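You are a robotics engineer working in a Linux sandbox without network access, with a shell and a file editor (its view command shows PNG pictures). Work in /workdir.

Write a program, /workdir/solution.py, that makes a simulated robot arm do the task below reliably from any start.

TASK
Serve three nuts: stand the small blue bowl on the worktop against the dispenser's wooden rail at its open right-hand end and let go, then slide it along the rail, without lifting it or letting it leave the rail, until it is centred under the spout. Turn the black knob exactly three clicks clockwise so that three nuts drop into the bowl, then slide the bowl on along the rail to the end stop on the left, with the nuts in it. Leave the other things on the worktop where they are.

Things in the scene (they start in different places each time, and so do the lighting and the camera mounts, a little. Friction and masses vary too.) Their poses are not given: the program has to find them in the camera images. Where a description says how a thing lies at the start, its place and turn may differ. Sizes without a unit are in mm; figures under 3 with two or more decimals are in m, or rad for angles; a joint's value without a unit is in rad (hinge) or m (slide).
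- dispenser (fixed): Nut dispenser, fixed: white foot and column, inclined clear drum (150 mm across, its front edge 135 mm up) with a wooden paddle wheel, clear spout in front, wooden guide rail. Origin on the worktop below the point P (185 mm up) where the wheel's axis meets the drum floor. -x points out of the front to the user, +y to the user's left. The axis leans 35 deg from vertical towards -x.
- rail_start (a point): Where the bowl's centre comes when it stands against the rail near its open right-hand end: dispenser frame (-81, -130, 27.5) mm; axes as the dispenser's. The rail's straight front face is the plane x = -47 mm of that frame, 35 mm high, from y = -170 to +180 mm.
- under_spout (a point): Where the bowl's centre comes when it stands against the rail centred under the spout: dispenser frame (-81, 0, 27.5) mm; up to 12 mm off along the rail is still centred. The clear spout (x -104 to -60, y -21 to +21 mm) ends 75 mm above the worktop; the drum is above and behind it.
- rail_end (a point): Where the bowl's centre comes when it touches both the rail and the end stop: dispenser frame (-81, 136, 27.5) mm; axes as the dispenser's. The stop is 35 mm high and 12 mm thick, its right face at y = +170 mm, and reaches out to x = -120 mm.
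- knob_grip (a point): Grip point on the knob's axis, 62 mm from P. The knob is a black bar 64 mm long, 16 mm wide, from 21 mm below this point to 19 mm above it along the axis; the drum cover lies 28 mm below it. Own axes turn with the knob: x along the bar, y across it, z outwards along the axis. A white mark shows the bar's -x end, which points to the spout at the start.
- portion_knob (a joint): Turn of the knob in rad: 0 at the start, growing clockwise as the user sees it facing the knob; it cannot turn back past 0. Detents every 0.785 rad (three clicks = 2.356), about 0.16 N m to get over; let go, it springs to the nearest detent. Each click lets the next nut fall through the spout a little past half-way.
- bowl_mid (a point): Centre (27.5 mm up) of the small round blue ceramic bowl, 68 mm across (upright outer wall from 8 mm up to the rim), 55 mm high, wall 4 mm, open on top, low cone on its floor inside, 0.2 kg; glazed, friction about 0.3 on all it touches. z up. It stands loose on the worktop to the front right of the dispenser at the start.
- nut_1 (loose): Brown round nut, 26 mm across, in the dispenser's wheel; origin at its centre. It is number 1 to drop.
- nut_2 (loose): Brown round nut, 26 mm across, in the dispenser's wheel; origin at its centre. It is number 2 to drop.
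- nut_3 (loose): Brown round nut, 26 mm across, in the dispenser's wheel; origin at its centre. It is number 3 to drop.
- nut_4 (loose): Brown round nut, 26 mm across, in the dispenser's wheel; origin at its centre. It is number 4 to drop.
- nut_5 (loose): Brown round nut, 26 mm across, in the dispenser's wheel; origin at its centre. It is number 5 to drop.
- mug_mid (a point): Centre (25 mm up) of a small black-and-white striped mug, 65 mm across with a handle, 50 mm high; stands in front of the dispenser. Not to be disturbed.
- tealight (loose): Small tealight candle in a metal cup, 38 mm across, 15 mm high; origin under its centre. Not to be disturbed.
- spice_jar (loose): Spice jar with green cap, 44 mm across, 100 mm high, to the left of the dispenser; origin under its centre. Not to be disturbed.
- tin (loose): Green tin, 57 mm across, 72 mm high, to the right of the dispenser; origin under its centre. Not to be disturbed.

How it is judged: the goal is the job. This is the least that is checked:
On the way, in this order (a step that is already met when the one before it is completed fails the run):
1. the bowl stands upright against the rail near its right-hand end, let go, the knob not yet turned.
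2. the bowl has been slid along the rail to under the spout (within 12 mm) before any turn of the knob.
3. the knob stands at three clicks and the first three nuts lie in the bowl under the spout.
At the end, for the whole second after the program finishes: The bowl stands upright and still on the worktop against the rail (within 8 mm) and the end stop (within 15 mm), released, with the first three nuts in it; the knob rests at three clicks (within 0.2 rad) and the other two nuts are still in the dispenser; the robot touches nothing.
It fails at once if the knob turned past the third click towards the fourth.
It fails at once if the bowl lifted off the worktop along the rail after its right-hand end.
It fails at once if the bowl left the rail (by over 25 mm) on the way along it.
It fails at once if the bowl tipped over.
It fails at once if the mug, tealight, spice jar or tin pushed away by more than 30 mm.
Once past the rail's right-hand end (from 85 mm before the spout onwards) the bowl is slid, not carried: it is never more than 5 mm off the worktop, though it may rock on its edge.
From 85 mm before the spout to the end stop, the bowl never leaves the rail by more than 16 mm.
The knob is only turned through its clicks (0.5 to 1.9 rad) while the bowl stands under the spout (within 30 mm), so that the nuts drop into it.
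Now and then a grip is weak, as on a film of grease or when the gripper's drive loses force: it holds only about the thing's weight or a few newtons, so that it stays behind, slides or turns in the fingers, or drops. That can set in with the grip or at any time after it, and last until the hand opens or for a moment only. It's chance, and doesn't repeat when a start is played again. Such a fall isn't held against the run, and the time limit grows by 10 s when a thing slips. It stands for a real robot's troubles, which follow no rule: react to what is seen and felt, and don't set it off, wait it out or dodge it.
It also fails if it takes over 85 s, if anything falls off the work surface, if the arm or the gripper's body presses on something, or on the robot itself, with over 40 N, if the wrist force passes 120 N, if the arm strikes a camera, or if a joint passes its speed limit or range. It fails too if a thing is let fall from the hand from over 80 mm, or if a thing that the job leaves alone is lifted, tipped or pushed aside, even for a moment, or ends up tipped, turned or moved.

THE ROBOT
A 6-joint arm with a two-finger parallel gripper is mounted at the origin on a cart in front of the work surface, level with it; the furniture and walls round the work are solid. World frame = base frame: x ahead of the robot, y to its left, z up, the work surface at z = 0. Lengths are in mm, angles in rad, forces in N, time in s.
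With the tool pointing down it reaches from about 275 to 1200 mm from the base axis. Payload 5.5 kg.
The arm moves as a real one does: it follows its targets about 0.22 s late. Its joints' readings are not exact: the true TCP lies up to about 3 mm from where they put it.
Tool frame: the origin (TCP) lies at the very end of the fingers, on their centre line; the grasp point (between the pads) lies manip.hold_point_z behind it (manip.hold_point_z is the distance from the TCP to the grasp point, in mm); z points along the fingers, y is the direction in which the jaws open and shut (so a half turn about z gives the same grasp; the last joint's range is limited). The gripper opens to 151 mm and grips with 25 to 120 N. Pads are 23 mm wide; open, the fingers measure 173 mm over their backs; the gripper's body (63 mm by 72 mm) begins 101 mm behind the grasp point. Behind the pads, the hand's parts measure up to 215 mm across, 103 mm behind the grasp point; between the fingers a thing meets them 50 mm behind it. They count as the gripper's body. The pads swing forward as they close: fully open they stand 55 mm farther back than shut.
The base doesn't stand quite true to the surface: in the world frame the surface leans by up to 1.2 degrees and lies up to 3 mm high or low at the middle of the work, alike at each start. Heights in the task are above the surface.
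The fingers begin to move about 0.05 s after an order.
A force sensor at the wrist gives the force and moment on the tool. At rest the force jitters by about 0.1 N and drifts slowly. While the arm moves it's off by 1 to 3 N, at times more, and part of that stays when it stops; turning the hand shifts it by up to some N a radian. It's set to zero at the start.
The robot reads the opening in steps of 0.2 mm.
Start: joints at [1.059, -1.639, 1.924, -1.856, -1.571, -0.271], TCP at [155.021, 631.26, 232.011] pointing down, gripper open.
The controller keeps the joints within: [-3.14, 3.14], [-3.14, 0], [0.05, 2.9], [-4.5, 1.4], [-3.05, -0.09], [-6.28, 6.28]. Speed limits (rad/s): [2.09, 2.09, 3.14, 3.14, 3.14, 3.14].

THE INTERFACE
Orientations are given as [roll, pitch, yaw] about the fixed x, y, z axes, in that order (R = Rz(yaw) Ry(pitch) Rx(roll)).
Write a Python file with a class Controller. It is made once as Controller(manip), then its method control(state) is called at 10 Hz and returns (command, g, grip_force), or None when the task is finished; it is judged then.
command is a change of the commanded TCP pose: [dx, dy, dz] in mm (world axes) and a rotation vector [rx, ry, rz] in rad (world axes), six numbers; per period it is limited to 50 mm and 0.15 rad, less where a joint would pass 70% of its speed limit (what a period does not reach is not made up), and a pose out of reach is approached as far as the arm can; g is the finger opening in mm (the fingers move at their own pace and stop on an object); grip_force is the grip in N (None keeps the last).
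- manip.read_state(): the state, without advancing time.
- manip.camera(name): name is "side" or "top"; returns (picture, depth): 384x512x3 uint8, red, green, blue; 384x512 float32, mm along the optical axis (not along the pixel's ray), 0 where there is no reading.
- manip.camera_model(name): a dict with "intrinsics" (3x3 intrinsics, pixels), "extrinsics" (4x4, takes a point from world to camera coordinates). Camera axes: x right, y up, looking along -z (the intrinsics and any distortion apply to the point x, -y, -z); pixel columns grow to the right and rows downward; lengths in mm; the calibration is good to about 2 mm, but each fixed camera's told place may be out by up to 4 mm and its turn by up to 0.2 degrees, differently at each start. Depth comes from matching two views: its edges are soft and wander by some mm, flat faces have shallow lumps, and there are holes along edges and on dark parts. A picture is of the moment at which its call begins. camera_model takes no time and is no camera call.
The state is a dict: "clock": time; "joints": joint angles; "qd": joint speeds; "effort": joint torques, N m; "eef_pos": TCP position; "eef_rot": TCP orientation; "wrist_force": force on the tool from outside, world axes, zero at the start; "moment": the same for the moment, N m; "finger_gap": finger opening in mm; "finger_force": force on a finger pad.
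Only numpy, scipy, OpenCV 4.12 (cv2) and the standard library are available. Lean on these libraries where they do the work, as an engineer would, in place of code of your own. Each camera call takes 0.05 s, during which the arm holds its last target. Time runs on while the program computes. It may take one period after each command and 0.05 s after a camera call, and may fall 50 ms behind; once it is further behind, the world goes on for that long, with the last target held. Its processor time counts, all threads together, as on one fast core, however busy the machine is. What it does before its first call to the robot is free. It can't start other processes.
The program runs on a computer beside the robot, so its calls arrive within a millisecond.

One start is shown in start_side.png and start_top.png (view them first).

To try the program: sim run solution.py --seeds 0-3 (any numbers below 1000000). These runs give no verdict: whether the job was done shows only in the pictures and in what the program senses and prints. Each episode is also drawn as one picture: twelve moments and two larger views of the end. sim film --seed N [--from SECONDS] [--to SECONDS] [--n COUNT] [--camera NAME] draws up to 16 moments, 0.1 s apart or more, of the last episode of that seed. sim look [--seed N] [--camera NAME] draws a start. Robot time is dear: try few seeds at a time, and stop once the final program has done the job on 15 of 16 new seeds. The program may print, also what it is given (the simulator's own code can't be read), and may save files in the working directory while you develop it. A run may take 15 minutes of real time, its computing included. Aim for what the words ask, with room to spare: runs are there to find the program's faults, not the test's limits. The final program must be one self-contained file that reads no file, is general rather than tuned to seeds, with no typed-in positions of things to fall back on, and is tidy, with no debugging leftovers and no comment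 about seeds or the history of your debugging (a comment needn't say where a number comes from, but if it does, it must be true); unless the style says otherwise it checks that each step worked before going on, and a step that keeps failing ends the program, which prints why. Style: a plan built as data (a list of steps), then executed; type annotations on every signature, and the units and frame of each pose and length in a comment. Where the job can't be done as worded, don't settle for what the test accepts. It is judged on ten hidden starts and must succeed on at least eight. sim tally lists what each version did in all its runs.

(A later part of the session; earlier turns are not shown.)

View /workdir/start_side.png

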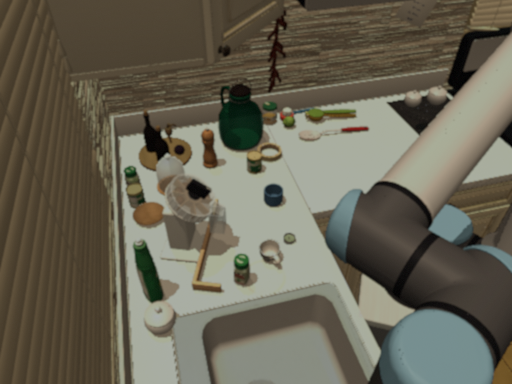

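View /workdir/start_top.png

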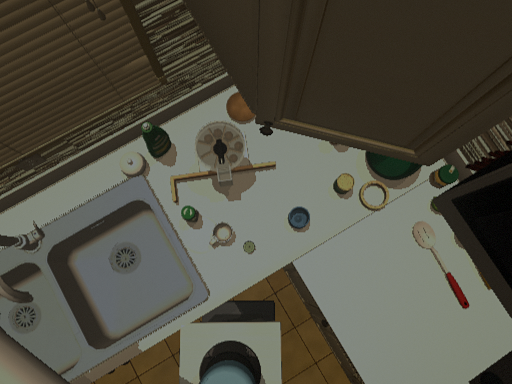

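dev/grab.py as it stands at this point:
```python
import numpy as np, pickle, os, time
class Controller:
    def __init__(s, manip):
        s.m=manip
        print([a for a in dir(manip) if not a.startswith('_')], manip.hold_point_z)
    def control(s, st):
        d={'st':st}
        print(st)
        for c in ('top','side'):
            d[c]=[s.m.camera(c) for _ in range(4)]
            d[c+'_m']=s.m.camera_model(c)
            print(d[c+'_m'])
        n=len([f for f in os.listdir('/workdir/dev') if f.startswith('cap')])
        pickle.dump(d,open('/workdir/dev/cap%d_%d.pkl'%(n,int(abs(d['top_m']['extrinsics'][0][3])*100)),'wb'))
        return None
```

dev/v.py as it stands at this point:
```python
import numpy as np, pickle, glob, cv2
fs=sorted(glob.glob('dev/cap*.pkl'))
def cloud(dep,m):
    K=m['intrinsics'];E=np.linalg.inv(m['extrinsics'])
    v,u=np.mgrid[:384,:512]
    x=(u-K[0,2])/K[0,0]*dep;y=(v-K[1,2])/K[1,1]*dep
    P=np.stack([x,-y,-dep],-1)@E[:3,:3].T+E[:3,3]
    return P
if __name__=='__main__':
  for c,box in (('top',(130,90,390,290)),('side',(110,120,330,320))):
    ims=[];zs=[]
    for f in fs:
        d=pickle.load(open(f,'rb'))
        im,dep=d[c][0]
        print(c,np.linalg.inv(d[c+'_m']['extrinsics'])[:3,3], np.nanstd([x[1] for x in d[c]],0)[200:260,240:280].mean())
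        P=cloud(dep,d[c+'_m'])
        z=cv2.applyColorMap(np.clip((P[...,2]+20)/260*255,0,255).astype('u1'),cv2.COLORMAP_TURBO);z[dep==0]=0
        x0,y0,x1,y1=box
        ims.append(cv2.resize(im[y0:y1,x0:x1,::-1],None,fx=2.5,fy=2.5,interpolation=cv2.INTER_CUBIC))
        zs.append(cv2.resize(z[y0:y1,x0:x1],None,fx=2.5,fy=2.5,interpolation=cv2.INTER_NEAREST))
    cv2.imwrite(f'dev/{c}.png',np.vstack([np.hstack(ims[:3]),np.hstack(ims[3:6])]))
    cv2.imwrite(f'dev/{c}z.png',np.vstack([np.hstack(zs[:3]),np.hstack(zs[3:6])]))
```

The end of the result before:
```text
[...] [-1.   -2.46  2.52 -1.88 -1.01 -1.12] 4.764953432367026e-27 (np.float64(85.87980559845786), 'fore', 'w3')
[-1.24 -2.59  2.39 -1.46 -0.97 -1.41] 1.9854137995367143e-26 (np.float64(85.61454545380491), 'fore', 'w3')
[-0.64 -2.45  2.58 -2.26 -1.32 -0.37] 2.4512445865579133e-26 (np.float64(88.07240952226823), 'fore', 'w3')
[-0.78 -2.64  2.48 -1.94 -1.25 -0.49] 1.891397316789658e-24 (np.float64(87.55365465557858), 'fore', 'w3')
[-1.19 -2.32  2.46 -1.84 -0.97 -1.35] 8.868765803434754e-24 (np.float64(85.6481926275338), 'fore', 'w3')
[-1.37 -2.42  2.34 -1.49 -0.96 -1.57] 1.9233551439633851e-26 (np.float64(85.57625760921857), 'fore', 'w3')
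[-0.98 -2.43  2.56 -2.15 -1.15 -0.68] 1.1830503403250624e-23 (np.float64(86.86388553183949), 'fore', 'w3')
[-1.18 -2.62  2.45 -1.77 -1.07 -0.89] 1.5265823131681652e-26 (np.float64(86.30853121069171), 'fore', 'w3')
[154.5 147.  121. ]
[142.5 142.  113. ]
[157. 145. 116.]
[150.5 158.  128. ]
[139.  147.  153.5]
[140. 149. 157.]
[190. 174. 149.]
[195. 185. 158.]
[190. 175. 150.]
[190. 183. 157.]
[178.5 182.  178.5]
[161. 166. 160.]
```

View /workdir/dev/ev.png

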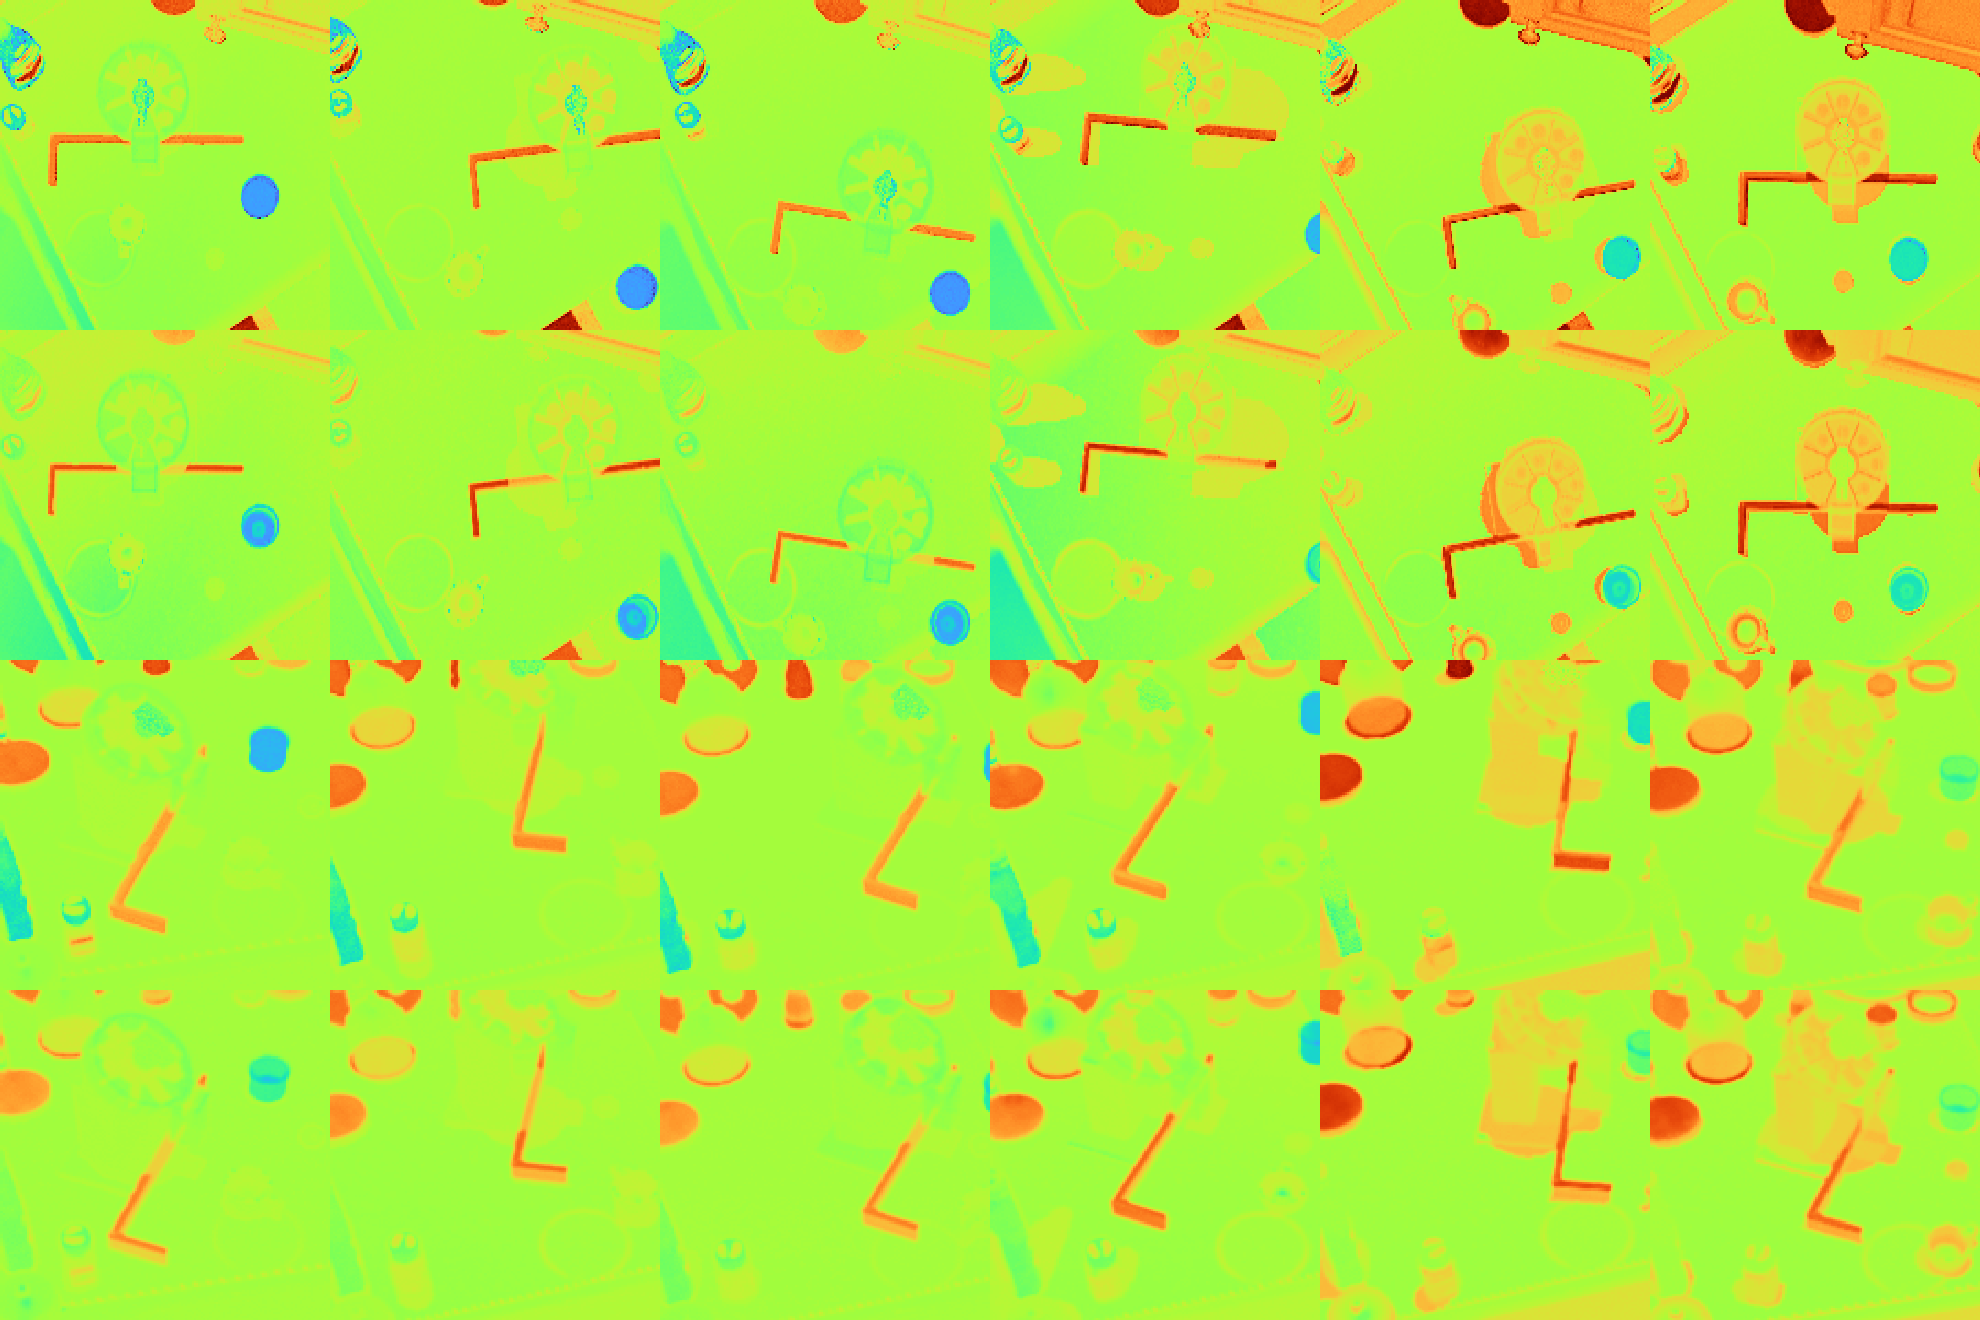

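```bash
cd /workdir; sed -i 's/range(4)/range(2)/; /print/d' dev/grab.py; sim run dev/grab.py --seeds 6-19 | tail -1
cat > dev/per.py <<'E'
from __future__ import annotations

from dataclasses import dataclass, field
from typing import Any, Callable, Generator, Iterable, Sequence

import cv2
import numpy as np
from scipy import ndimage, optimize
from scipy.spatial.transform import Rotation

Array = np.ndarray

# ---------------------------------------------------------------- the things
# Lengths in mm and angles in rad throughout. "Dispenser frame": origin on the worktop below
# the wheel, x to the back, y to the user's left along the rail, z along the worktop's normal.
BOWL_RADIUS, BOWL_HEIGHT = 34.0, 55.0           # mm
RAIL_X, RAIL_HEIGHT = -47.0, 35.0               # mm, dispenser frame: the rail's front face
TRACK_X = RAIL_X - BOWL_RADIUS                  # mm, dispenser frame: bowl centre on the rail
START_Y, SPOUT_Y, END_Y = -130.0, 0.0, 136.0    # mm, dispenser frame: the bowl's three stations
DRUM_TURN = Rotation.from_euler("y", -35, degrees=True)   # knob axes at rest -> dispenser frame
KNOB_AXIS = DRUM_TURN.apply([0, 0, 1])          # unit vector, dispenser frame, outwards
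KNOB_GRIP = np.array([0, 0, 185.0]) + 62 * KNOB_AXIS      # mm, dispenser frame
KNOB_WIDTH = 16.0                               # mm
CLICK, CLICKS = np.pi / 4, 3                    # rad per detent; detents to turn
WORK_AREA = np.array([[250.0, -500.0], [900.0, 400.0]])   # mm, world x and y: where to search


class StepFailed(Exception):
    """A step did not have its effect; the message says what was seen or felt."""


@dataclass(frozen=True)
class Pose:
    """A position (mm) and an orientation, in the frame named where it is used."""
    pos: Array
    rot: Rotation

    def apply(self, points: Array) -> Array:
        """Points (mm) from this pose's own frame to its parent frame."""
        return self.rot.apply(points) + self.pos

    def inverse(self) -> Pose:
        return Pose(-self.rot.inv().apply(self.pos), self.rot.inv())

    def __mul__(self, other: Pose) -> Pose:
        return Pose(self.apply(other.pos), self.rot * other.rot)

    def shifted(self, offset: Sequence[float] | Array) -> Pose:
        """The pose moved by offset (mm, parent frame)."""
        return Pose(self.pos + offset, self.rot)


def planar(x: float, y: float, yaw: float) -> Pose:
    """A pose in the parent frame's plane z = 0 (mm, mm, rad)."""
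    return Pose(np.array([x, y, 0.0]), Rotation.from_rotvec([0, 0, yaw]))


def box(xs: Sequence[float], ys: Sequence[float], zs: Sequence[float]) -> Array:
    """The corners (mm) of a box with the given extents."""
    return np.array([[x, y, z] for x in xs for y in ys for z in zs], float)


def circle(radius: float, z: float) -> Array:
    """Points (mm) on a circle about the z axis."""
    a = np.linspace(0, 2 * np.pi, 32, endpoint=False)
    return np.column_stack([radius * np.cos(a), radius * np.sin(a), np.full_like(a, z)])


# Shapes are lists of convex parts, each given by its corner points (mm).
RAIL_SHAPE = [box((RAIL_X, RAIL_X + 12), (-170, 182), (0, RAIL_HEIGHT)),      # dispenser frame
              box((-120, RAIL_X + 12), (170, 182), (0, RAIL_HEIGHT))]
BOWL_SHAPE = [np.vstack([circle(BOWL_RADIUS - 4, 0), circle(BOWL_RADIUS, 8),  # origin under it
                         circle(BOWL_RADIUS, BOWL_HEIGHT)])]
KNOB_SHAPE = [box((-32, 32), (-8, 8), (-21, 19)),                             # knob's own frame
              np.vstack([circle(18, -28), circle(18, -21)])]


def knob_shape(angle: float) -> list[Array]:
    """The knob (mm, dispenser frame) when turned clockwise by angle."""
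    pose = Pose(KNOB_GRIP, DRUM_TURN * Rotation.from_rotvec([0, 0, -angle]))
    return [pose.apply(part) for part in KNOB_SHAPE]


# ---------------------------------------------------------------- seeing
class Camera:
    """One fixed camera. It measures things against the worktop and the dispenser as it sees
    them itself, so that the error in its told pose drops out."""

    def __init__(self, manip: Any, name: str) -> None:
        self.manip, self.name = manip, name
        model = manip.camera_model(name)
        self.intrinsics = np.asarray(model["intrinsics"], float)
        extrinsics = np.diag([1.0, -1, -1, 1]) @ np.asarray(model["extrinsics"], float)
        self.from_world = Pose(extrinsics[:3, 3], Rotation.from_matrix(extrinsics[:3, :3]))
        self.shoot()
        self.worktop, self.white = self.find_worktop()   # world frame; the worktop's colour
        self.dispenser = self.worktop                    # world frame; set by find_dispenser

    def shoot(self) -> None:
        """Take a picture. The haze, which is all the darkest pixels show, is taken off it."""
        picture, self.depth = self.manip.camera(self.name)
        haze = np.percentile(cv2.blur(picture, (3, 3))[::2, ::2], 0.5, axis=(0, 1))
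        self.colour = (np.maximum(picture - haze, 0) + 10).astype(np.float32)

    def cloud(self, frame: Pose) -> Array:
        """Each pixel's point (mm) in frame (a world pose); NaN where there is no reading."""
        rows, cols = np.indices(self.depth.shape)
        rays = np.dstack([cols, rows, np.ones_like(cols)]) @ np.linalg.inv(self.intrinsics).T
        points = rays * np.where(self.depth > 0, self.depth, np.nan)[..., None]
        to_frame = (self.from_world * frame).inverse()
        return points @ to_frame.rot.as_matrix().T + to_frame.pos

    def project(self, frame: Pose, points: Array) -> Array:
        """Column, row and depth (mm) of points given in frame (a world pose)."""
        seen = (self.from_world * frame).apply(points) @ self.intrinsics.T
        return np.column_stack([seen[:, :2] / seen[:, 2:], seen[:, 2]])

    def warmth(self) -> Array:
        """Per pixel: above 0 for wood and nuts, below 0 for the bowl, about 0 for the worktop."""
        return np.log(self.colour[..., 0] / self.colour[..., 2] * self.white[2] / self.white[0])

    def darkness(self) -> Array:
        """Per pixel: about 1 for the knob, 0 for all that is over half as bright as the worktop."""
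        return np.clip(1.2 - 2 * (self.colour / self.white).mean(axis=2), 0, 1)

    def find_worktop(self) -> tuple[Pose, Array]:
        """The worktop's plane as a world pose, and its colour."""
        points = self.cloud(planar(0, 0, 0))[::2, ::2].reshape(-1, 3)
        inside = in_work_area(points)
        points, colours = points[inside], self.colour[::2, ::2].reshape(-1, 3)[inside]
        terms = np.column_stack([points[:, :2], np.ones(len(points))])
        plane = np.zeros(3)
        for band in (25, 12, 8, 5, 5):   # mm
            flat = np.abs(terms @ plane - points[:, 2]) < band
            if flat.sum() < 500:
                raise StepFailed(f"the {self.name} camera does not see the worktop")
            plane = np.linalg.lstsq(terms[flat], points[flat, 2], rcond=None)[0]
        pose = Pose(np.array([0, 0, plane[2]]), Rotation.from_rotvec([plane[1], -plane[0], 0]))
        return pose, np.median(colours[flat], axis=0)

    def outline(self, frame: Pose, shape: list[Array]) -> tuple[Array, Array]:
        """Pixels along the silhouette of shape (in frame, a world pose), and outward normals."""
        hulls = [cv2.convexHull(self.project(frame, part)[:, :2].astype(np.float32))[:, 0]
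                 for part in shape]
        pixels, normals = [], []
        for hull in hulls:
            edges = np.roll(hull, -1, axis=0) - hull
            lengths = np.linalg.norm(edges, axis=1)
            ends = np.cumsum(lengths)
            along = np.arange(0, ends[-1], 0.7)
            index = np.searchsorted(ends, along, side="right")
            tangents = edges[index] / lengths[index, None]
            points = hull[index] + tangents * (along - ends[index] + lengths[index])[:, None]
            free = [all(other is hull or cv2.pointPolygonTest(other, tuple(point), True) < -0.5
                        for other in hulls) for point in points.tolist()]
            pixels.append(points[free])
            normals.append(tangents[free] @ [[0, -1], [1, 0]])
        return np.vstack(pixels), np.vstack(normals)

    def fit(self, frame: Pose, layers: list[tuple[Array, list[Array]]], reach: float,
            turn: bool = False) -> tuple[Pose, float]:
        """Shift frame (a world pose) in its plane by up to reach (mm), and turn it if asked,
        until each layer's shape best outlines what is high in that layer's image.
        Returns the new frame and the mean contrast across the outlines."""
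        contrast = 0.0
        for span in (reach, 2.0):   # mm
            lines = [(image, *self.outline(frame, shape), shape) for image, shape in layers]
            anchors = [self.on_level(frame, pixels, np.vstack(shape)[:, 2].mean())
                       for _, pixels, _, shape in lines]

            def cost(move: Array) -> float:
                moved = frame * planar(move[0], move[1], move[2] / 150 if turn else 0)
                return -np.concatenate([
                    edge_contrast(image, self.project(moved, anchor)[:, :2], normals)
                    for (image, _, normals, _), anchor in zip(lines, anchors)]).mean()

            steps = np.arange(-span, span + 0.1, 2.0)
            start = min(([x, y, 0] for x in steps for y in steps), key=cost)
            best = optimize.minimize(cost, start, method="Nelder-Mead", options={
                "initial_simplex": start + 1.5 * np.eye(4, 3, -1), "xatol": 0.1, "fatol": 1e-3})
            frame = frame * planar(best.x[0], best.x[1], best.x[2] / 150 if turn else 0)
            contrast = -best.fun
        return frame, contrast

    def on_level(self, frame: Pose, pixels: Array, z: float) -> Array:
        """Where the pixels' rays meet the plane at height z (mm), in frame (a world pose)."""
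        eye = (self.from_world * frame).inverse()
        rays = eye.rot.apply(np.column_stack([pixels, np.ones(len(pixels))])
                             @ np.linalg.inv(self.intrinsics).T)
        return eye.pos + rays * ((z - eye.pos[2]) / rays[:, 2:])

    def guess_dispenser(self) -> Pose:
        """The dispenser's rough world pose: a drum-high blob with a wooden rail before it."""
        points, warmth = self.cloud(self.worktop), cv2.blur(self.warmth(), (3, 3))
        high = in_work_area(points) & (points[..., 2] > 165) & (points[..., 2] < 290)
        labels, count = ndimage.label(ndimage.binary_opening(high, iterations=2))
        rail = np.array([[RAIL_X + 6, y, 25] for y in (*range(-165, -70, 8), *range(70, 180, 8))]
                        + [[x, 176, 25] for x in range(-115, -45, 8)], float)
        cover = KNOB_GRIP - 28 * KNOB_AXIS
        guesses = []
        for label in range(1, count + 1):
            x, y = points[labels == label][:, :2].mean(axis=0)
            for yaw in np.arange(-0.8, 0.8, 0.03):
                for back in (-8, -4, 0, 4, 8):   # mm
                    frame = self.worktop * planar(x, y, yaw) * planar(back - cover[0], 0, 0)
                    guesses.append((sample(warmth, self.project(frame, rail)).mean(), frame))
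        if not guesses:
            raise StepFailed("no dispenser in sight")
        return max(guesses, key=lambda guess: guess[0])[1]

    def find_dispenser(self, guess: Pose) -> None:
        """Fit the rail and the knob, starting from guess (a world pose)."""
        near = self.worktop.inverse() * guess
        frame = self.worktop * planar(near.pos[0], near.pos[1], near.rot.as_rotvec()[2])
        layers = [(self.warmth(), RAIL_SHAPE), (self.darkness(), knob_shape(0))]
        self.dispenser, contrast = self.fit(frame, layers, 14, turn=True)
        self.c = contrast


def in_work_area(points: Array) -> Array:
    """Which points (mm, world frame) lie over the work area."""
    return ((points[..., :2] > WORK_AREA[0]) & (points[..., :2] < WORK_AREA[1])).all(axis=-1)


def sample(image: Array, pixels: Array) -> Array:
    """The image's values at (column, row) positions."""
    return ndimage.map_coordinates(image, [pixels[:, 1], pixels[:, 0]], order=1)


def edge_contrast(image: Array, pixels: Array, normals: Array) -> Array:
    """How much higher the image is just inside an outline than just outside it."""
    return sample(image, pixels - normals) - sample(image, pixels + normals)
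E
cat > dev/t1.py <<'E'
from per import *
import pickle,glob,time
np.set_printoptions(precision=1,suppress=True)
class M:
    def __init__(s,d): s.d=d
    def camera(s,n): return s.d[n][0]
    def camera_model(s,n): return s.d[n+'_m']
tiles=[]
for f in sorted(glob.glob('dev/cap*.pkl')):
    m=M(pickle.load(open(f,'rb')));t=time.time()
    top,side=Camera(m,'top'),Camera(m,'side')
    g=top.guess_dispenser();top.find_dispenser(g);side.find_dispenser(top.dispenser);t=time.time()-t
    o=[]
    for c in (top,side):
        a,_=c.fit(c.dispenser,[(c.warmth(),RAIL_SHAPE)],2,True);b,_=c.fit(c.dispenser,[(c.darkness(),knob_shape(0))],2)
        P=c.cloud(c.dispenser);bl=(c.warmth()<-0.25)&(P[...,2]<70)&(P[...,2]>-15)&(P[...,0]<0)&(P[...,1]<0)&(P[...,1]>-400)&(P[...,0]>-400)
        bl=ndimage.binary_opening(bl,iterations=2)
        x,y=np.median(P[bl][:,:2],0);fr,cc=c.fit(c.dispenser*planar(x,y,0),[(-c.warmth(),BOWL_SHAPE)],14)
        o+=[a.pos[:2]-b.pos[:2],(c.dispenser.inverse()*fr).pos[:2],round(cc,2),round(c.c,2)]
    print(top.dispenser.pos,np.degrees(top.dispenser.rot.as_rotvec()),side.dispenser.pos-top.dispenser.pos,(np.degrees((side.dispenser.rot*top.dispenser.rot.inv()).as_rotvec())*10),(g.pos-top.dispenser.pos)[:2],*o,round(t,2))
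    gx,gy=np.meshgrid(np.arange(100,-300,-1.3),np.arange(260,-340,-1.3),indexing='ij')
    px=top.project(top.dispenser,np.c_[gx.ravel(),gy.ravel(),np.full(gx.size,35)]).astype('f4')
    im=cv2.remap(m.d['top'][0][0][...,::-1].copy(),px[:,0].reshape(gx.shape),px[:,1].reshape(gx.shape),cv2.INTER_CUBIC)
    for x in (-47,-115,-150): cv2.line(im,(0,int((100-x)/1.3)),(900,int((100-x)/1.3)),(0,0,255))
    tiles.append(im)
cv2.imwrite('dev/lay.png',np.vstack([np.hstack(tiles[i:i+4]) for i in range(0,20,4)]))
E
python3 dev/t1.py
```

View /workdir/dev/lay.png

```text
14 run
[644.    0.7   4.6] [ 0.8 -0.4 -1.3] [ 2.4  1.3 -1.9] [-0.7 -2.2 -5. ] [-2.7  0.1] [ 0.9 -0.6] [-136.6 -198.1] 0.58 0.42 [-1.  -1.4] [-131.4 -207.3] 0.28 0.27 0.25
numpy/_core/fromnumeric.py:3860: RuntimeWarning: Mean of empty slice.
  return _methods._mean(a, axis=axis, dtype=dtype,
numpy/_core/_methods.py:136: RuntimeWarning: invalid value encountered in divide
  ret = um.true_divide(
Traceback (most recent call last):
  File "/workdir/dev/t1.py", line 18, in <module>
    x,y=np.median(P[bl][:,:2],0);fr,cc=c.fit(c.dispenser*planar(x,y,0),[(-c.warmth(),BOWL_SHAPE)],14)
                                       ~~~~~^^^^^^^^^^^^^^^^^^^^^^^^^^^^^^^^^^^^^^^^^^^^^^^^^^^^^^^^^
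  File "/workdir/dev/per.py", line 167, in fit
    lines = [(image, *self.outline(frame, shape), shape) for image, shape in layers]
                      ~~~~~~~~~~~~^^^^^^^^^^^^^^
  File "/workdir/dev/per.py", line 150, in outline
    along = np.arange(0, ends[-1], 0.7)
ValueError: arange: cannot compute length
```

```text
The path /workdir/dev/lay.png does not exist. Please provide a valid path.
```

```bash
cd /workdir; python3 - <<'E'
s=open('dev/t1.py').read()
s=s.replace("x,y=np.median(P[bl][:,:2],0);fr","x,y=np.median(P[bl][:,:2],0) if c is top else (x,y);fr")
s=s.replace("        o+=[a.pos","""        if c is side:
            px=c.outline(fr,BOWL_SHAPE)[0];u,v=px.mean(0).astype(int)
            A=cv2.resize(m.d['side'][0][0][v-20:v+20,u-20:u+20,::-1],None,fx=5,fy=5,interpolation=0);B=cv2.resize(cv2.applyColorMap(np.clip(128+c.warmth()*200,0,255).astype('u1'),cv2.COLORMAP_TURBO)[v-20:v+20,u-20:u+20],None,fx=5,fy=5,interpolation=0)
            for p in px: cv2.circle(B,tuple(((p-[u-20,v-20]+.5)*5).astype(int).tolist()),1,(0,0,255))
            t2.append(np.hstack([A,B]))
        o+=[a.pos""").replace("tiles=[]","tiles=[];t2=[]")
s+="cv2.imwrite('dev/b.png',np.vstack([np.hstack(t2[i:i+4]) for i in range(0,20,4)]))\n"
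open('dev/t1.py','w').write(s)
E
python3 dev/t1.py
```

View /workdir/dev/lay.png

View /workdir/dev/b.png

```text
[644.    0.7   4.6] [ 0.8 -0.4 -1.3] [ 2.4  1.3 -1.9] [-0.7 -2.2 -5. ] [-2.7  0.1] [ 0.9 -0.6] [-136.6 -198.1] 0.58 0.42 [-1.  -1.4] [-131.4 -207.4] 0.28 0.27 0.21
[610.4 -16.4   0.6] [ 1.1 -0.5 -1. ] [-1.3  7.7  1.8] [-0.8  0.5  4. ] [-0.1 -1.9] [-0.4 -0.5] [-161.8 -141.3] 0.39 0.35 [-1.  -2.7] [-161.  -143.3] 0.13 0.19 0.21
[614.5 -33.7  -1.9] [ 1.  -0.5 -5.7] [-0.9  6.2  9.9] [-0.7  0.6  0.2] [ 0.6 -1.1] [0.  0.3] [-142.1 -129.3] 0.47 0.56 [ 2.3 -4.3] [-137.9 -137.3] 0.23 0.28 0.21
[659.3 -49.7   0.3] [ 0.9 -0.3 -8.1] [13.4  3.2  2.9] [ 0.1 -2.3  4.7] [-3.5  0.2] [-0.2  0.2] [-145.3 -138.3] 0.67 0.45 [-0.9 -1.4] [-146.5 -140.1] 0.22 0.23 0.26
[589.  -24.5   8.5] [ 0.8 -0.6 -4.2] [ -1.4  -3.4 -12.2] [ 1.3  1.9 -2.4] [-0.5 -0.8] [-0.2 -1. ] [-106.6 -271.6] 0.43 0.33 [-1.5 -2.8] [-104.2 -281.9] 0.3 0.29 0.29
[ 576.7 -167.8   -6.2] [ 0.9 -0.5  6.3] [  5.3 -10.4  -1.3] [ 0.1  0.2 -2.7] [-1.2  1.7] [-0.1  0.7] [-157.9 -139.8] 0.63 0.48 [-0.4 -0.4] [-154.3 -143.9] 0.29 0.32 0.21
[619.9 -51.5   6.2] [ 1.  -0.4 -7.8] [ 1.2  0.4 -6.5] [-1.5 -1.  -6.1] [-0.8 -1.3] [-1.7  0.2] [-157.4 -207.2] 0.29 0.34 [1.1 0.3] [-155.2 -216.7] 0.22 0.31 0.25
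[628.8  -2.7  -2.8] [ 1.  -0.4 -2.5] [2.7 4.1 9.4] [-0.4 -1.7 -4.2] [-0.5  1.5] [-0.5 -0.8] [-221.9 -163.1] 0.44 0.52 [-0.1 -4.1] [-223.  -172.3] 0.22 0.29 0.23
[600.2 -74.2   8.8] [ 1.  -0.5 -2.4] [ 3.8  2.2 -0.2] [-1.9 -1.2  3.1] [1.3 2.2] [-1.6 -1.7] [-241.3 -216.5] 0.39 0.32 [ -1.1 -10.6] [-245.6 -226.9] 0.28 0.27 0.22
[583.7 -75.4   6.1] [ 1.  -0.4 -7.2] [ 2.  -0.4 -7.2] [ 1.  -0.2 -4.1] [3.  1.3] [ 0.3 -1.1] [-103.  -200.6] 0.58 0.43 [ 0.2 -0.1] [-103.7 -213.5] 0.3 0.26 0.2
[675.4 -34.8   5.2] [ 1.  -0.6 -7.4] [ 5.3 -2.2 -1.9] [-0.6 -0.1 -5.3] [-1.4 -1.7] [-0.7 -0.3] [-327.7 -325.8] 0.47 0.38 [ 2.3 -2.3] [-322.9 -337.5] 0.25 0.31 0.29
[ 615.7 -165.8   -2.7] [ 1.  -0.5  5.8] [ 2.9 -7.5  0.9] [-0.8  0.8 -2.1] [ 0.6 -0.5] [-0.1  0.6] [-277.5  -84.9] 0.6 0.46 [-1.3 -2.1] [-282.7  -90.4] 0.28 0.3 0.23
[ 528.5 -117.5    4.2] [ 0.9 -0.3 -8.5] [-3.9  9.9 -4.9] [ 0.8  1.1 -4.1] [1.6 0.6] [ 0.6 -1. ] [-133.9 -136.7] 0.6 0.41 [ -0.6 -10.3] [-133.1 -147. ] 0.29 0.26 0.26
[666.3 -85.1   2.1] [ 1.1 -0.6 -7. ] [ 3.3  7.8 -2.1] [ 1.7  0.1 -1.1] [-1.1  0.5] [-0.2 -0.2] [-193.2 -267.9] 0.55 0.51 [ 3.  -6.4] [-192.  -275.7] 0.29 0.27 0.23
[ 549.8 -126.6    5. ] [ 0.8 -0.6  7.7] [ 2.7  1.1 -4.9] [ 0.7 -0.2  0.4] [-0.3  3.6] [ 0.4 -0.1] [-154.  -121.5] 0.43 0.52 [-0.4 -0.7] [-153.7 -130.7] 0.22 0.3 0.22
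[606.5 -88.5  -3.2] [ 1.  -0.3 -2.5] [ 6.8 -0.2 -0.9] [ 0.7 -2.9  3.8] [ 0.6 -1.2] [-0.3 -1.1] [-170.4 -117.8] 0.38 0.56 [-1.6 -4.7] [-171.4 -126.3] 0.17 0.27 0.19
[602.2 -66.9   4.5] [ 0.9 -0.7 -2. ] [1.1 5.9 0.8] [ 0.8  1.1 -8.3] [1.7 0.7] [-3.  -0.3] [-117.3  -99. ] 0.34 0.32 [ 0.3 -6.1] [-117.1 -105.9] 0.24 0.28 0.2
[657.8 -21.3  -1.5] [ 0.8 -0.5  7.2] [-3.   2.1 -6.9] [ 2.2 -0.3  2.4] [-3.8  1.1] [-0.8  0.9] [-231.2 -220.3] 0.46 0.52 [-2.3 -1.8] [-232.3 -226.9] 0.19 0.26 0.19
[584.9 -45.    5.3] [ 0.9 -0.5  4.9] [-0.3  0.3  3.2] [-1.9  1.5 -2.9] [-1.3 -0.2] [ 0.1 -1. ] [-149.1 -227. ] 0.36 0.56 [-0.3 -3.4] [-148.1 -234.8] 0.16 0.25 0.2
[643.3 -25.6   5.6] [ 1.  -0.6 -4.6] [-1.2  5.6  1.1] [-1.1  0.9 -8.8] [-1.8 -1.7] [ 0.3 -0.7] [-168.8 -235.3] 0.46 0.55 [ 0.  -9.1] [-165.  -243.8] 0.12 0.3 0.22
```

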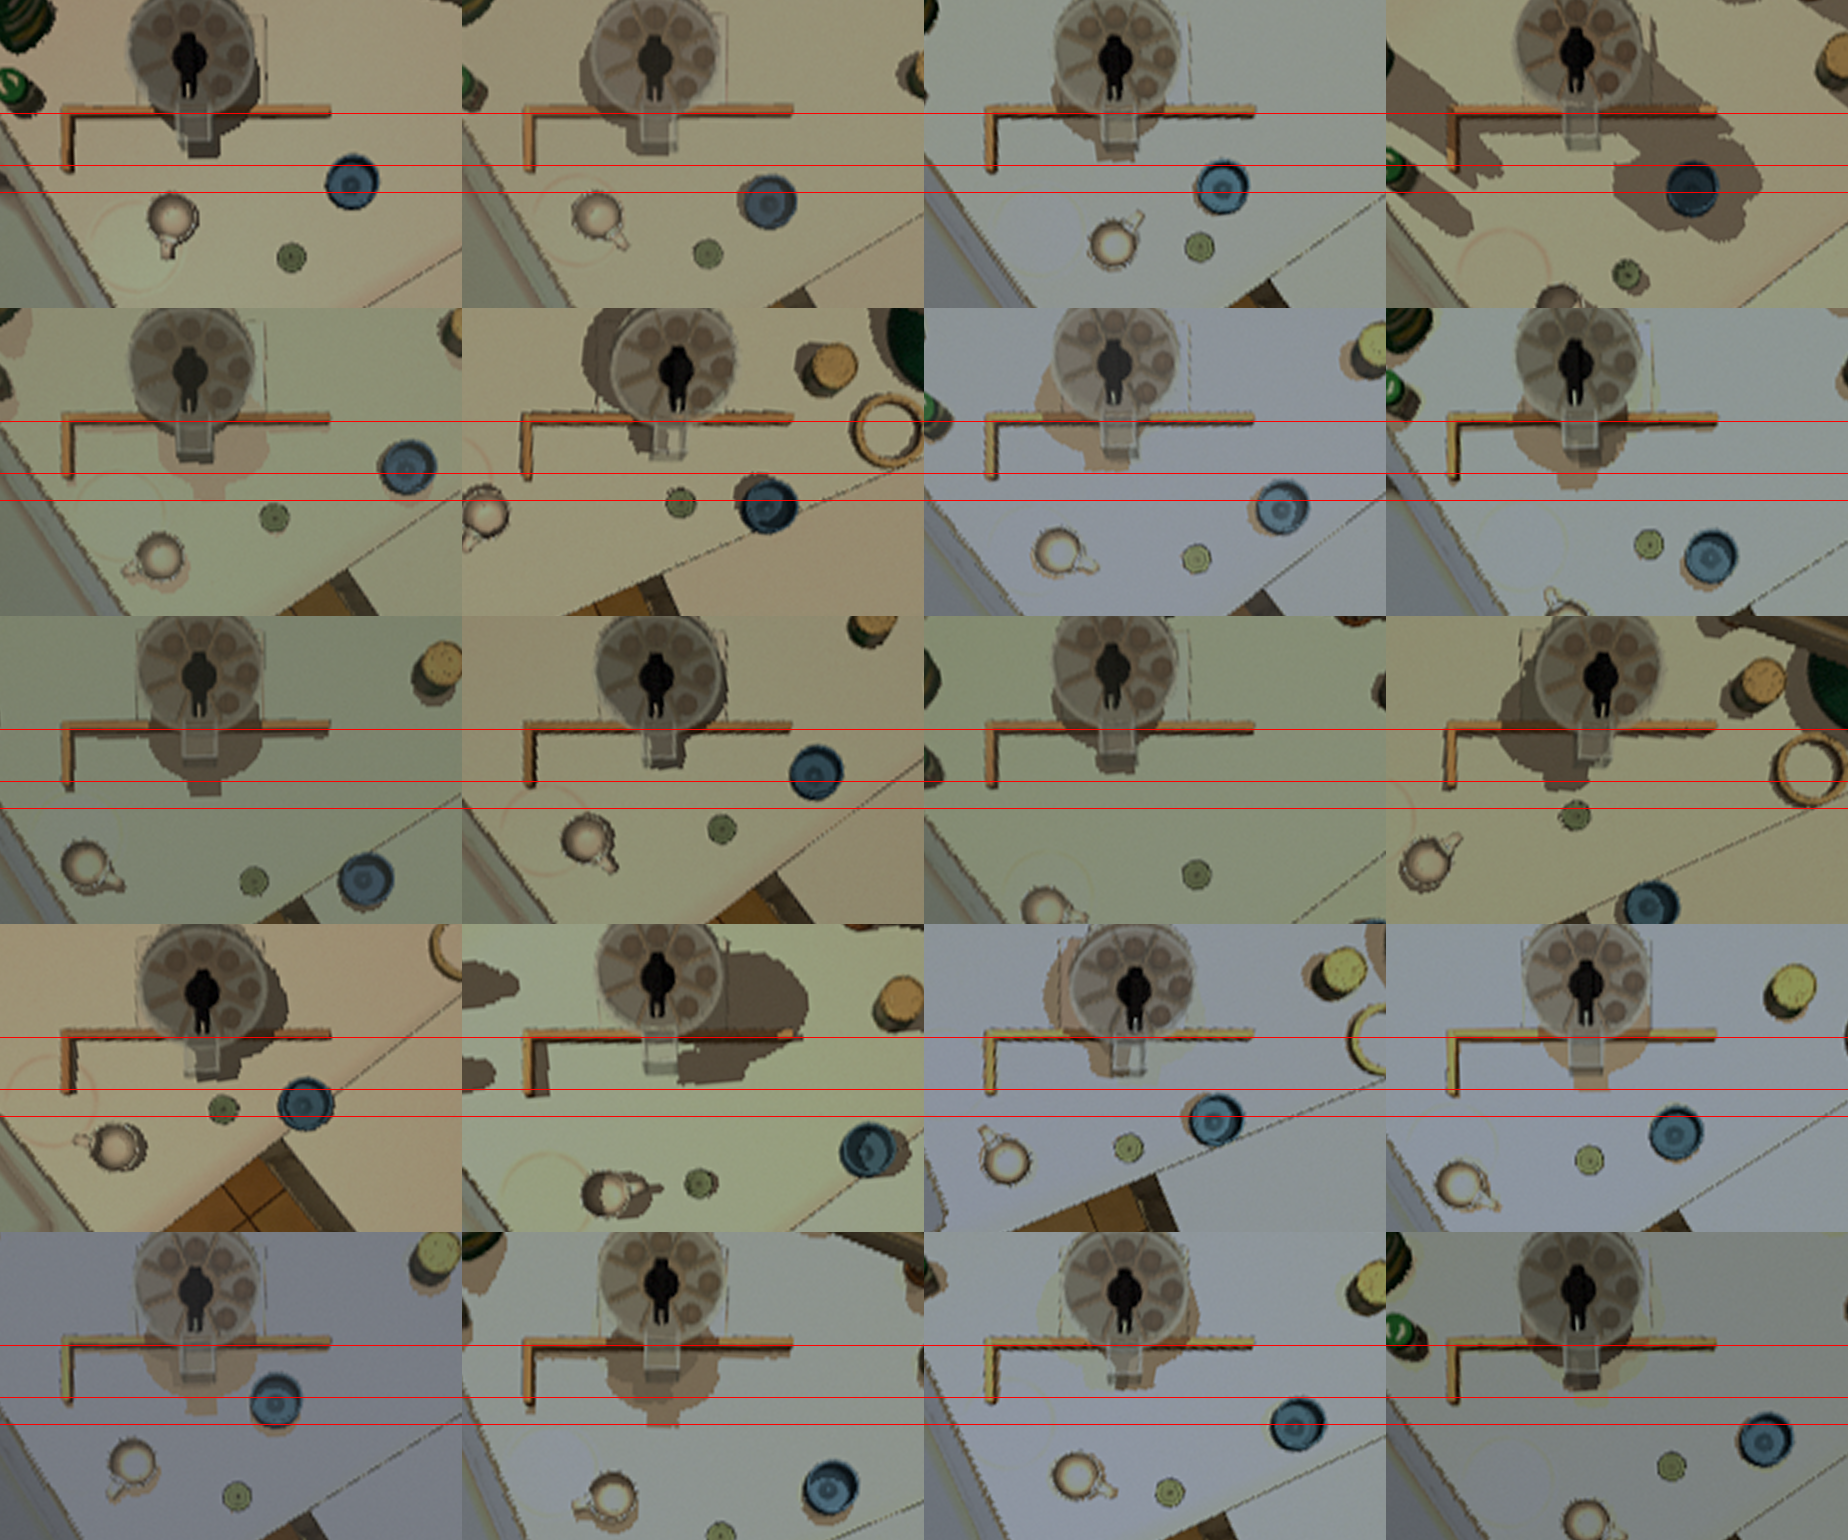

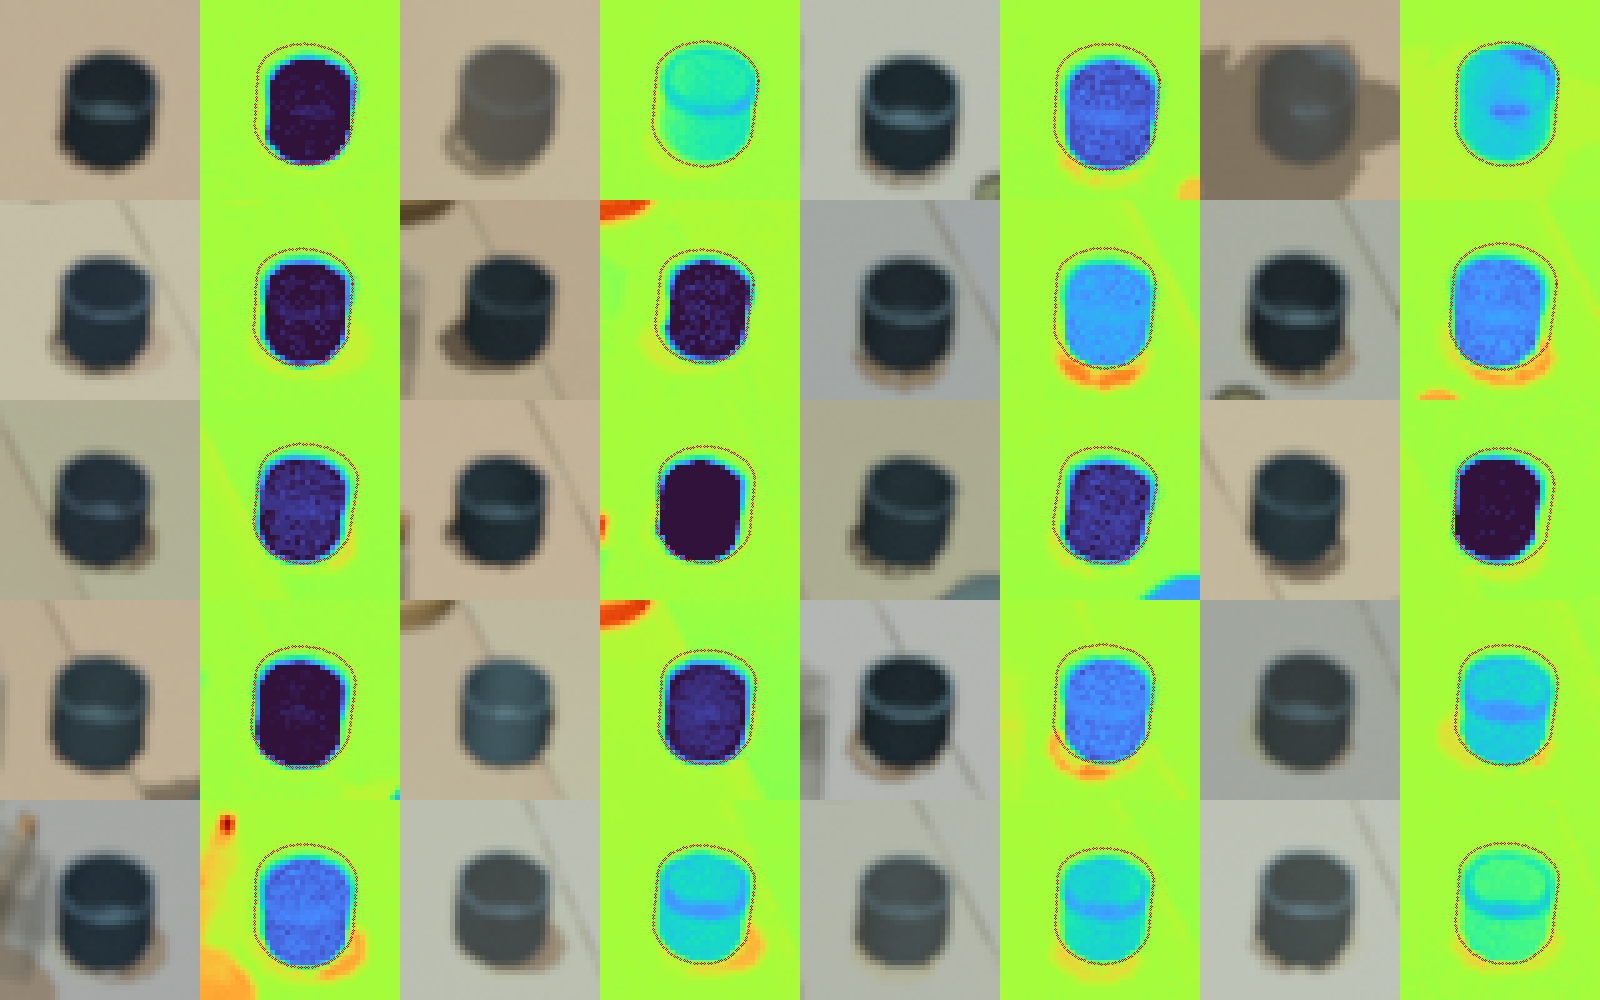

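```bash
cd /workdir; cat > dev/exp1.py <<'E'
import numpy as np, pickle
from scipy.spatial.transform import Rotation as R
np.set_printoptions(precision=2,suppress=True)
class Controller:
    def __init__(s,m): s.m=m;s.gen=None;s.g=151;s.shots=[]
    def control(s,st):
        s.st=st
        if s.gen is None: s.p=st['eef_pos'].copy();s.r=R.from_euler('xyz',st['eef_rot']);s.gen=s.run()
        return next(s.gen,None)
    def to(s,p,r):
        c=np.r_[p-s.p,(r*s.r.inv()).as_rotvec()];s.p=np.array(p,float);s.r=r;return c,s.g,25
    def move(s,p,r,n,w=5):
        p0,r0=s.p,s.r;rv=(r*r0.inv()).as_rotvec()
        for i in range(1,n+1+w):
            t=min(i/n,1);t=t*t*(3-2*t);yield s.to(p0+t*(np.array(p)-p0),R.from_rotvec(t*rv)*r0)
        print('err',s.st['eef_pos']-s.p,s.st['wrist_force'],s.st['joints'])
    def shot(s): s.shots.append((s.m.camera('side'),s.m.camera_model('side'),s.st))
    def grip(s,g,n):
        s.g=g;o=[]
        for i in range(n): yield s.to(s.p,s.r);o.append(s.st['finger_gap'])
        print(np.array(o),s.st['eef_pos'])
    def run(s):
        D=lambda y:R.from_euler('xyz',[np.pi,0,y])
        yield from s.move([320,520,680],D(1.87),22)
        s.shot()
        yield from s.grip(90,10);s.shot()
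        yield from s.grip(0,14);s.shot()
        yield from s.move([320,520,680],D(0.3),14);s.shot()
        pickle.dump(s.shots,open('/workdir/dev/shots.pkl','wb'))
        yield from s.move([320,300,250],D(0.3),18,0)
        yield from s.move([400,100,150],D(0.),12,0)
        yield from s.move([400,100,14],D(0.),10)
        f0=s.st['wrist_force'].copy()
        for i in range(40):
            yield s.to(s.p-[0,0,.8],s.r);print(s.st['clock'],s.p[2],s.st['eef_pos'],s.st['wrist_force'])
            if s.st['wrist_force'][2]-f0[2]>5:break
        s.p0=s.p
        for i in range(8):
            yield s.to(s.p+[0,0,1.6*(i==0)],s.r);print(s.p[2],s.st['eef_pos'],s.st['wrist_force'])
E
sim run dev/exp1.py --seeds 3
cat > dev/v4.py <<'E'
import pickle,numpy as np,cv2
from scipy.spatial.transform import Rotation as R
T=[]
for i,((im,dep),m,st) in enumerate(pickle.load(open('dev/shots.pkl','rb'))):
    r=R.from_euler('xyz',st['eef_rot']);a,b=np.meshgrid(np.arange(-120,120,.5),np.arange(-260,20,.5))
    P=np.c_[0*a.ravel(),a.ravel(),b.ravel()] if i<3 else np.c_[a.ravel(),0*a.ravel(),b.ravel()]
    P=r.apply(P)+st['eef_pos'];c=(P@m['extrinsics'][:3,:3].T+m['extrinsics'][:3,3])*[1,-1,-1]@m['intrinsics'].T
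    px=(c[:,:2]/c[:,2:]).astype('f4');o=cv2.remap(im[...,::-1].copy(),px[:,0].reshape(a.shape),px[:,1].reshape(a.shape),cv2.INTER_CUBIC)
    o=(255*(o/255)**.6).astype('u1')
    for t in range(0,560,40): o[t,::4]=(0,0,255);o[::4,min(t,479)]=(0,0,255)
    o[520,:]=(0,255,0);o[::2,240]=(0,255,0)
    T.append(o)
cv2.imwrite('dev/g.png',np.hstack(T))
E
python3 dev/v4.py; ls pics
```

View /workdir/dev/g.png

```text
seed 3: ran (15.5 s)
  peaks (forces smoothed over 0.04 s; joint_speed as a share of its limit): {'wrist_N': 64.05, 'joint_speed': 0.47}
  printed:
    err [-0.07  0.08 -0.25] [-0.26  0.07 -0.45] [ 0.73 -1.62  1.09 -1.05 -1.57 -1.14]
    [146.3  134.4  118.66 100.03  90.05  90.05  90.05  90.05  90.05  90.05] [319.99 520.   680.  ]
    [83.71 67.78 51.65 35.71 19.78  3.65  0.    0.    0.    0.    0.    0.
      0.    0.  ] [320.01 520.   680.  ]
    err [ 0.01  0.   -0.  ] [ 0.08 -0.26 -0.39] [ 0.73 -1.62  1.09 -1.05 -1.57  0.37]
    err [ 0.42 11.2  21.92] [ 0.64 -1.28 -1.44] [ 0.37 -2.04  2.14 -1.67 -1.57  0.02]
    err [-7.6  21.4  10.49] [ 0.06 -0.93 -0.39] [-0.14 -2.08  2.35 -1.85 -1.57 -0.22]
    err [-0.01  0.01  0.31] [-0.07 -0.27 -0.18] [-0.19 -1.9   2.56 -2.22 -1.57 -0.25]
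    11.8 13.2 [400.01  99.99  14.1 ] [-0.19 -0.18 -0.21]
    11.9 12.399999999999999 [400.03  99.99  13.74] [ 0.02 -0.26 -0.11]
    12.0 11.599999999999998 [400.02  99.99  13.16] [ 0.11 -0.06 -0.21]
    12.1 10.799999999999997 [400.02 100.    12.46] [-0.15 -0.34 -0.02]
    12.2 9.999999999999996 [400.02 100.    11.7 ] [-0.17 -0.26 -0.14]
    12.3 9.199999999999996 [400.01 100.    10.91] [-0.14 -0.24 -0.03]
    12.4 8.399999999999995 [400.   100.    10.11] [ 0.04 -0.27  0.11]
    12.5 7.599999999999995 [400.01 100.     9.32] [ 0.02 -0.26 -0.06]
    12.6 6.799999999999995 [400.01 100.     8.53] [ 0.02 -0.16 -0.1 ]
    12.7 5.999999999999996 [400.01 100.     7.72] [-0.08 -0.12 -0.21]
    12.8 5.199999999999996 [400.01 100.     6.92] [-0.09 -0.27 -0.08]
    12.9 4.399999999999996 [400.    99.99   6.12] [ 0.07 -0.01 -0.26]
    13.0 3.599999999999996 [400.    99.99   5.32] [ 0.02 -0.15 -0.27]
    13.1 2.7999999999999963 [400.01 100.     4.52] [-0.09 -0.22 -0.2 ]
    13.2 1.9999999999999962 [400.01 100.     3.73] [-0.09 -0.16 -0.12]
    13.3 1.1999999999999962 [400.01  99.99   2.93] [-0.2  -0.36 -0.18]
    13.4 0.39999999999999614 [400.11 100.01   2.29] [-13.89   1.99  27.43]
    1.9999999999999962 [400.23  99.97   2.15] [-32.29   4.23  59.64]
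    1.9999999999999962 [400.22  99.99   2.23] [-25.11   3.13  44.37]
    1.9999999999999962 [400.18 100.     2.3 ] [-17.69   2.24  31.43]
    1.9999999999999962 [400.14 100.01   2.32] [-14.19   1.75  25.27]
    1.9999999999999962 [400.14 100.01   2.34] [-12.61   1.66  22.6 ]
    1.9999999999999962 [400.13 100.01   2.34] [-12.     1.58  21.61]
    1.9999999999999962 [400.12 100.02   2.34] [-11.69   1.6   21.16]
    1.9999999999999962 [400.12 100.01   2.34] [-11.51   1.63  20.79]
seed 3 drawn, picture: /workdir/pics/film_21_3.png
1 run
film_21_3.png
```

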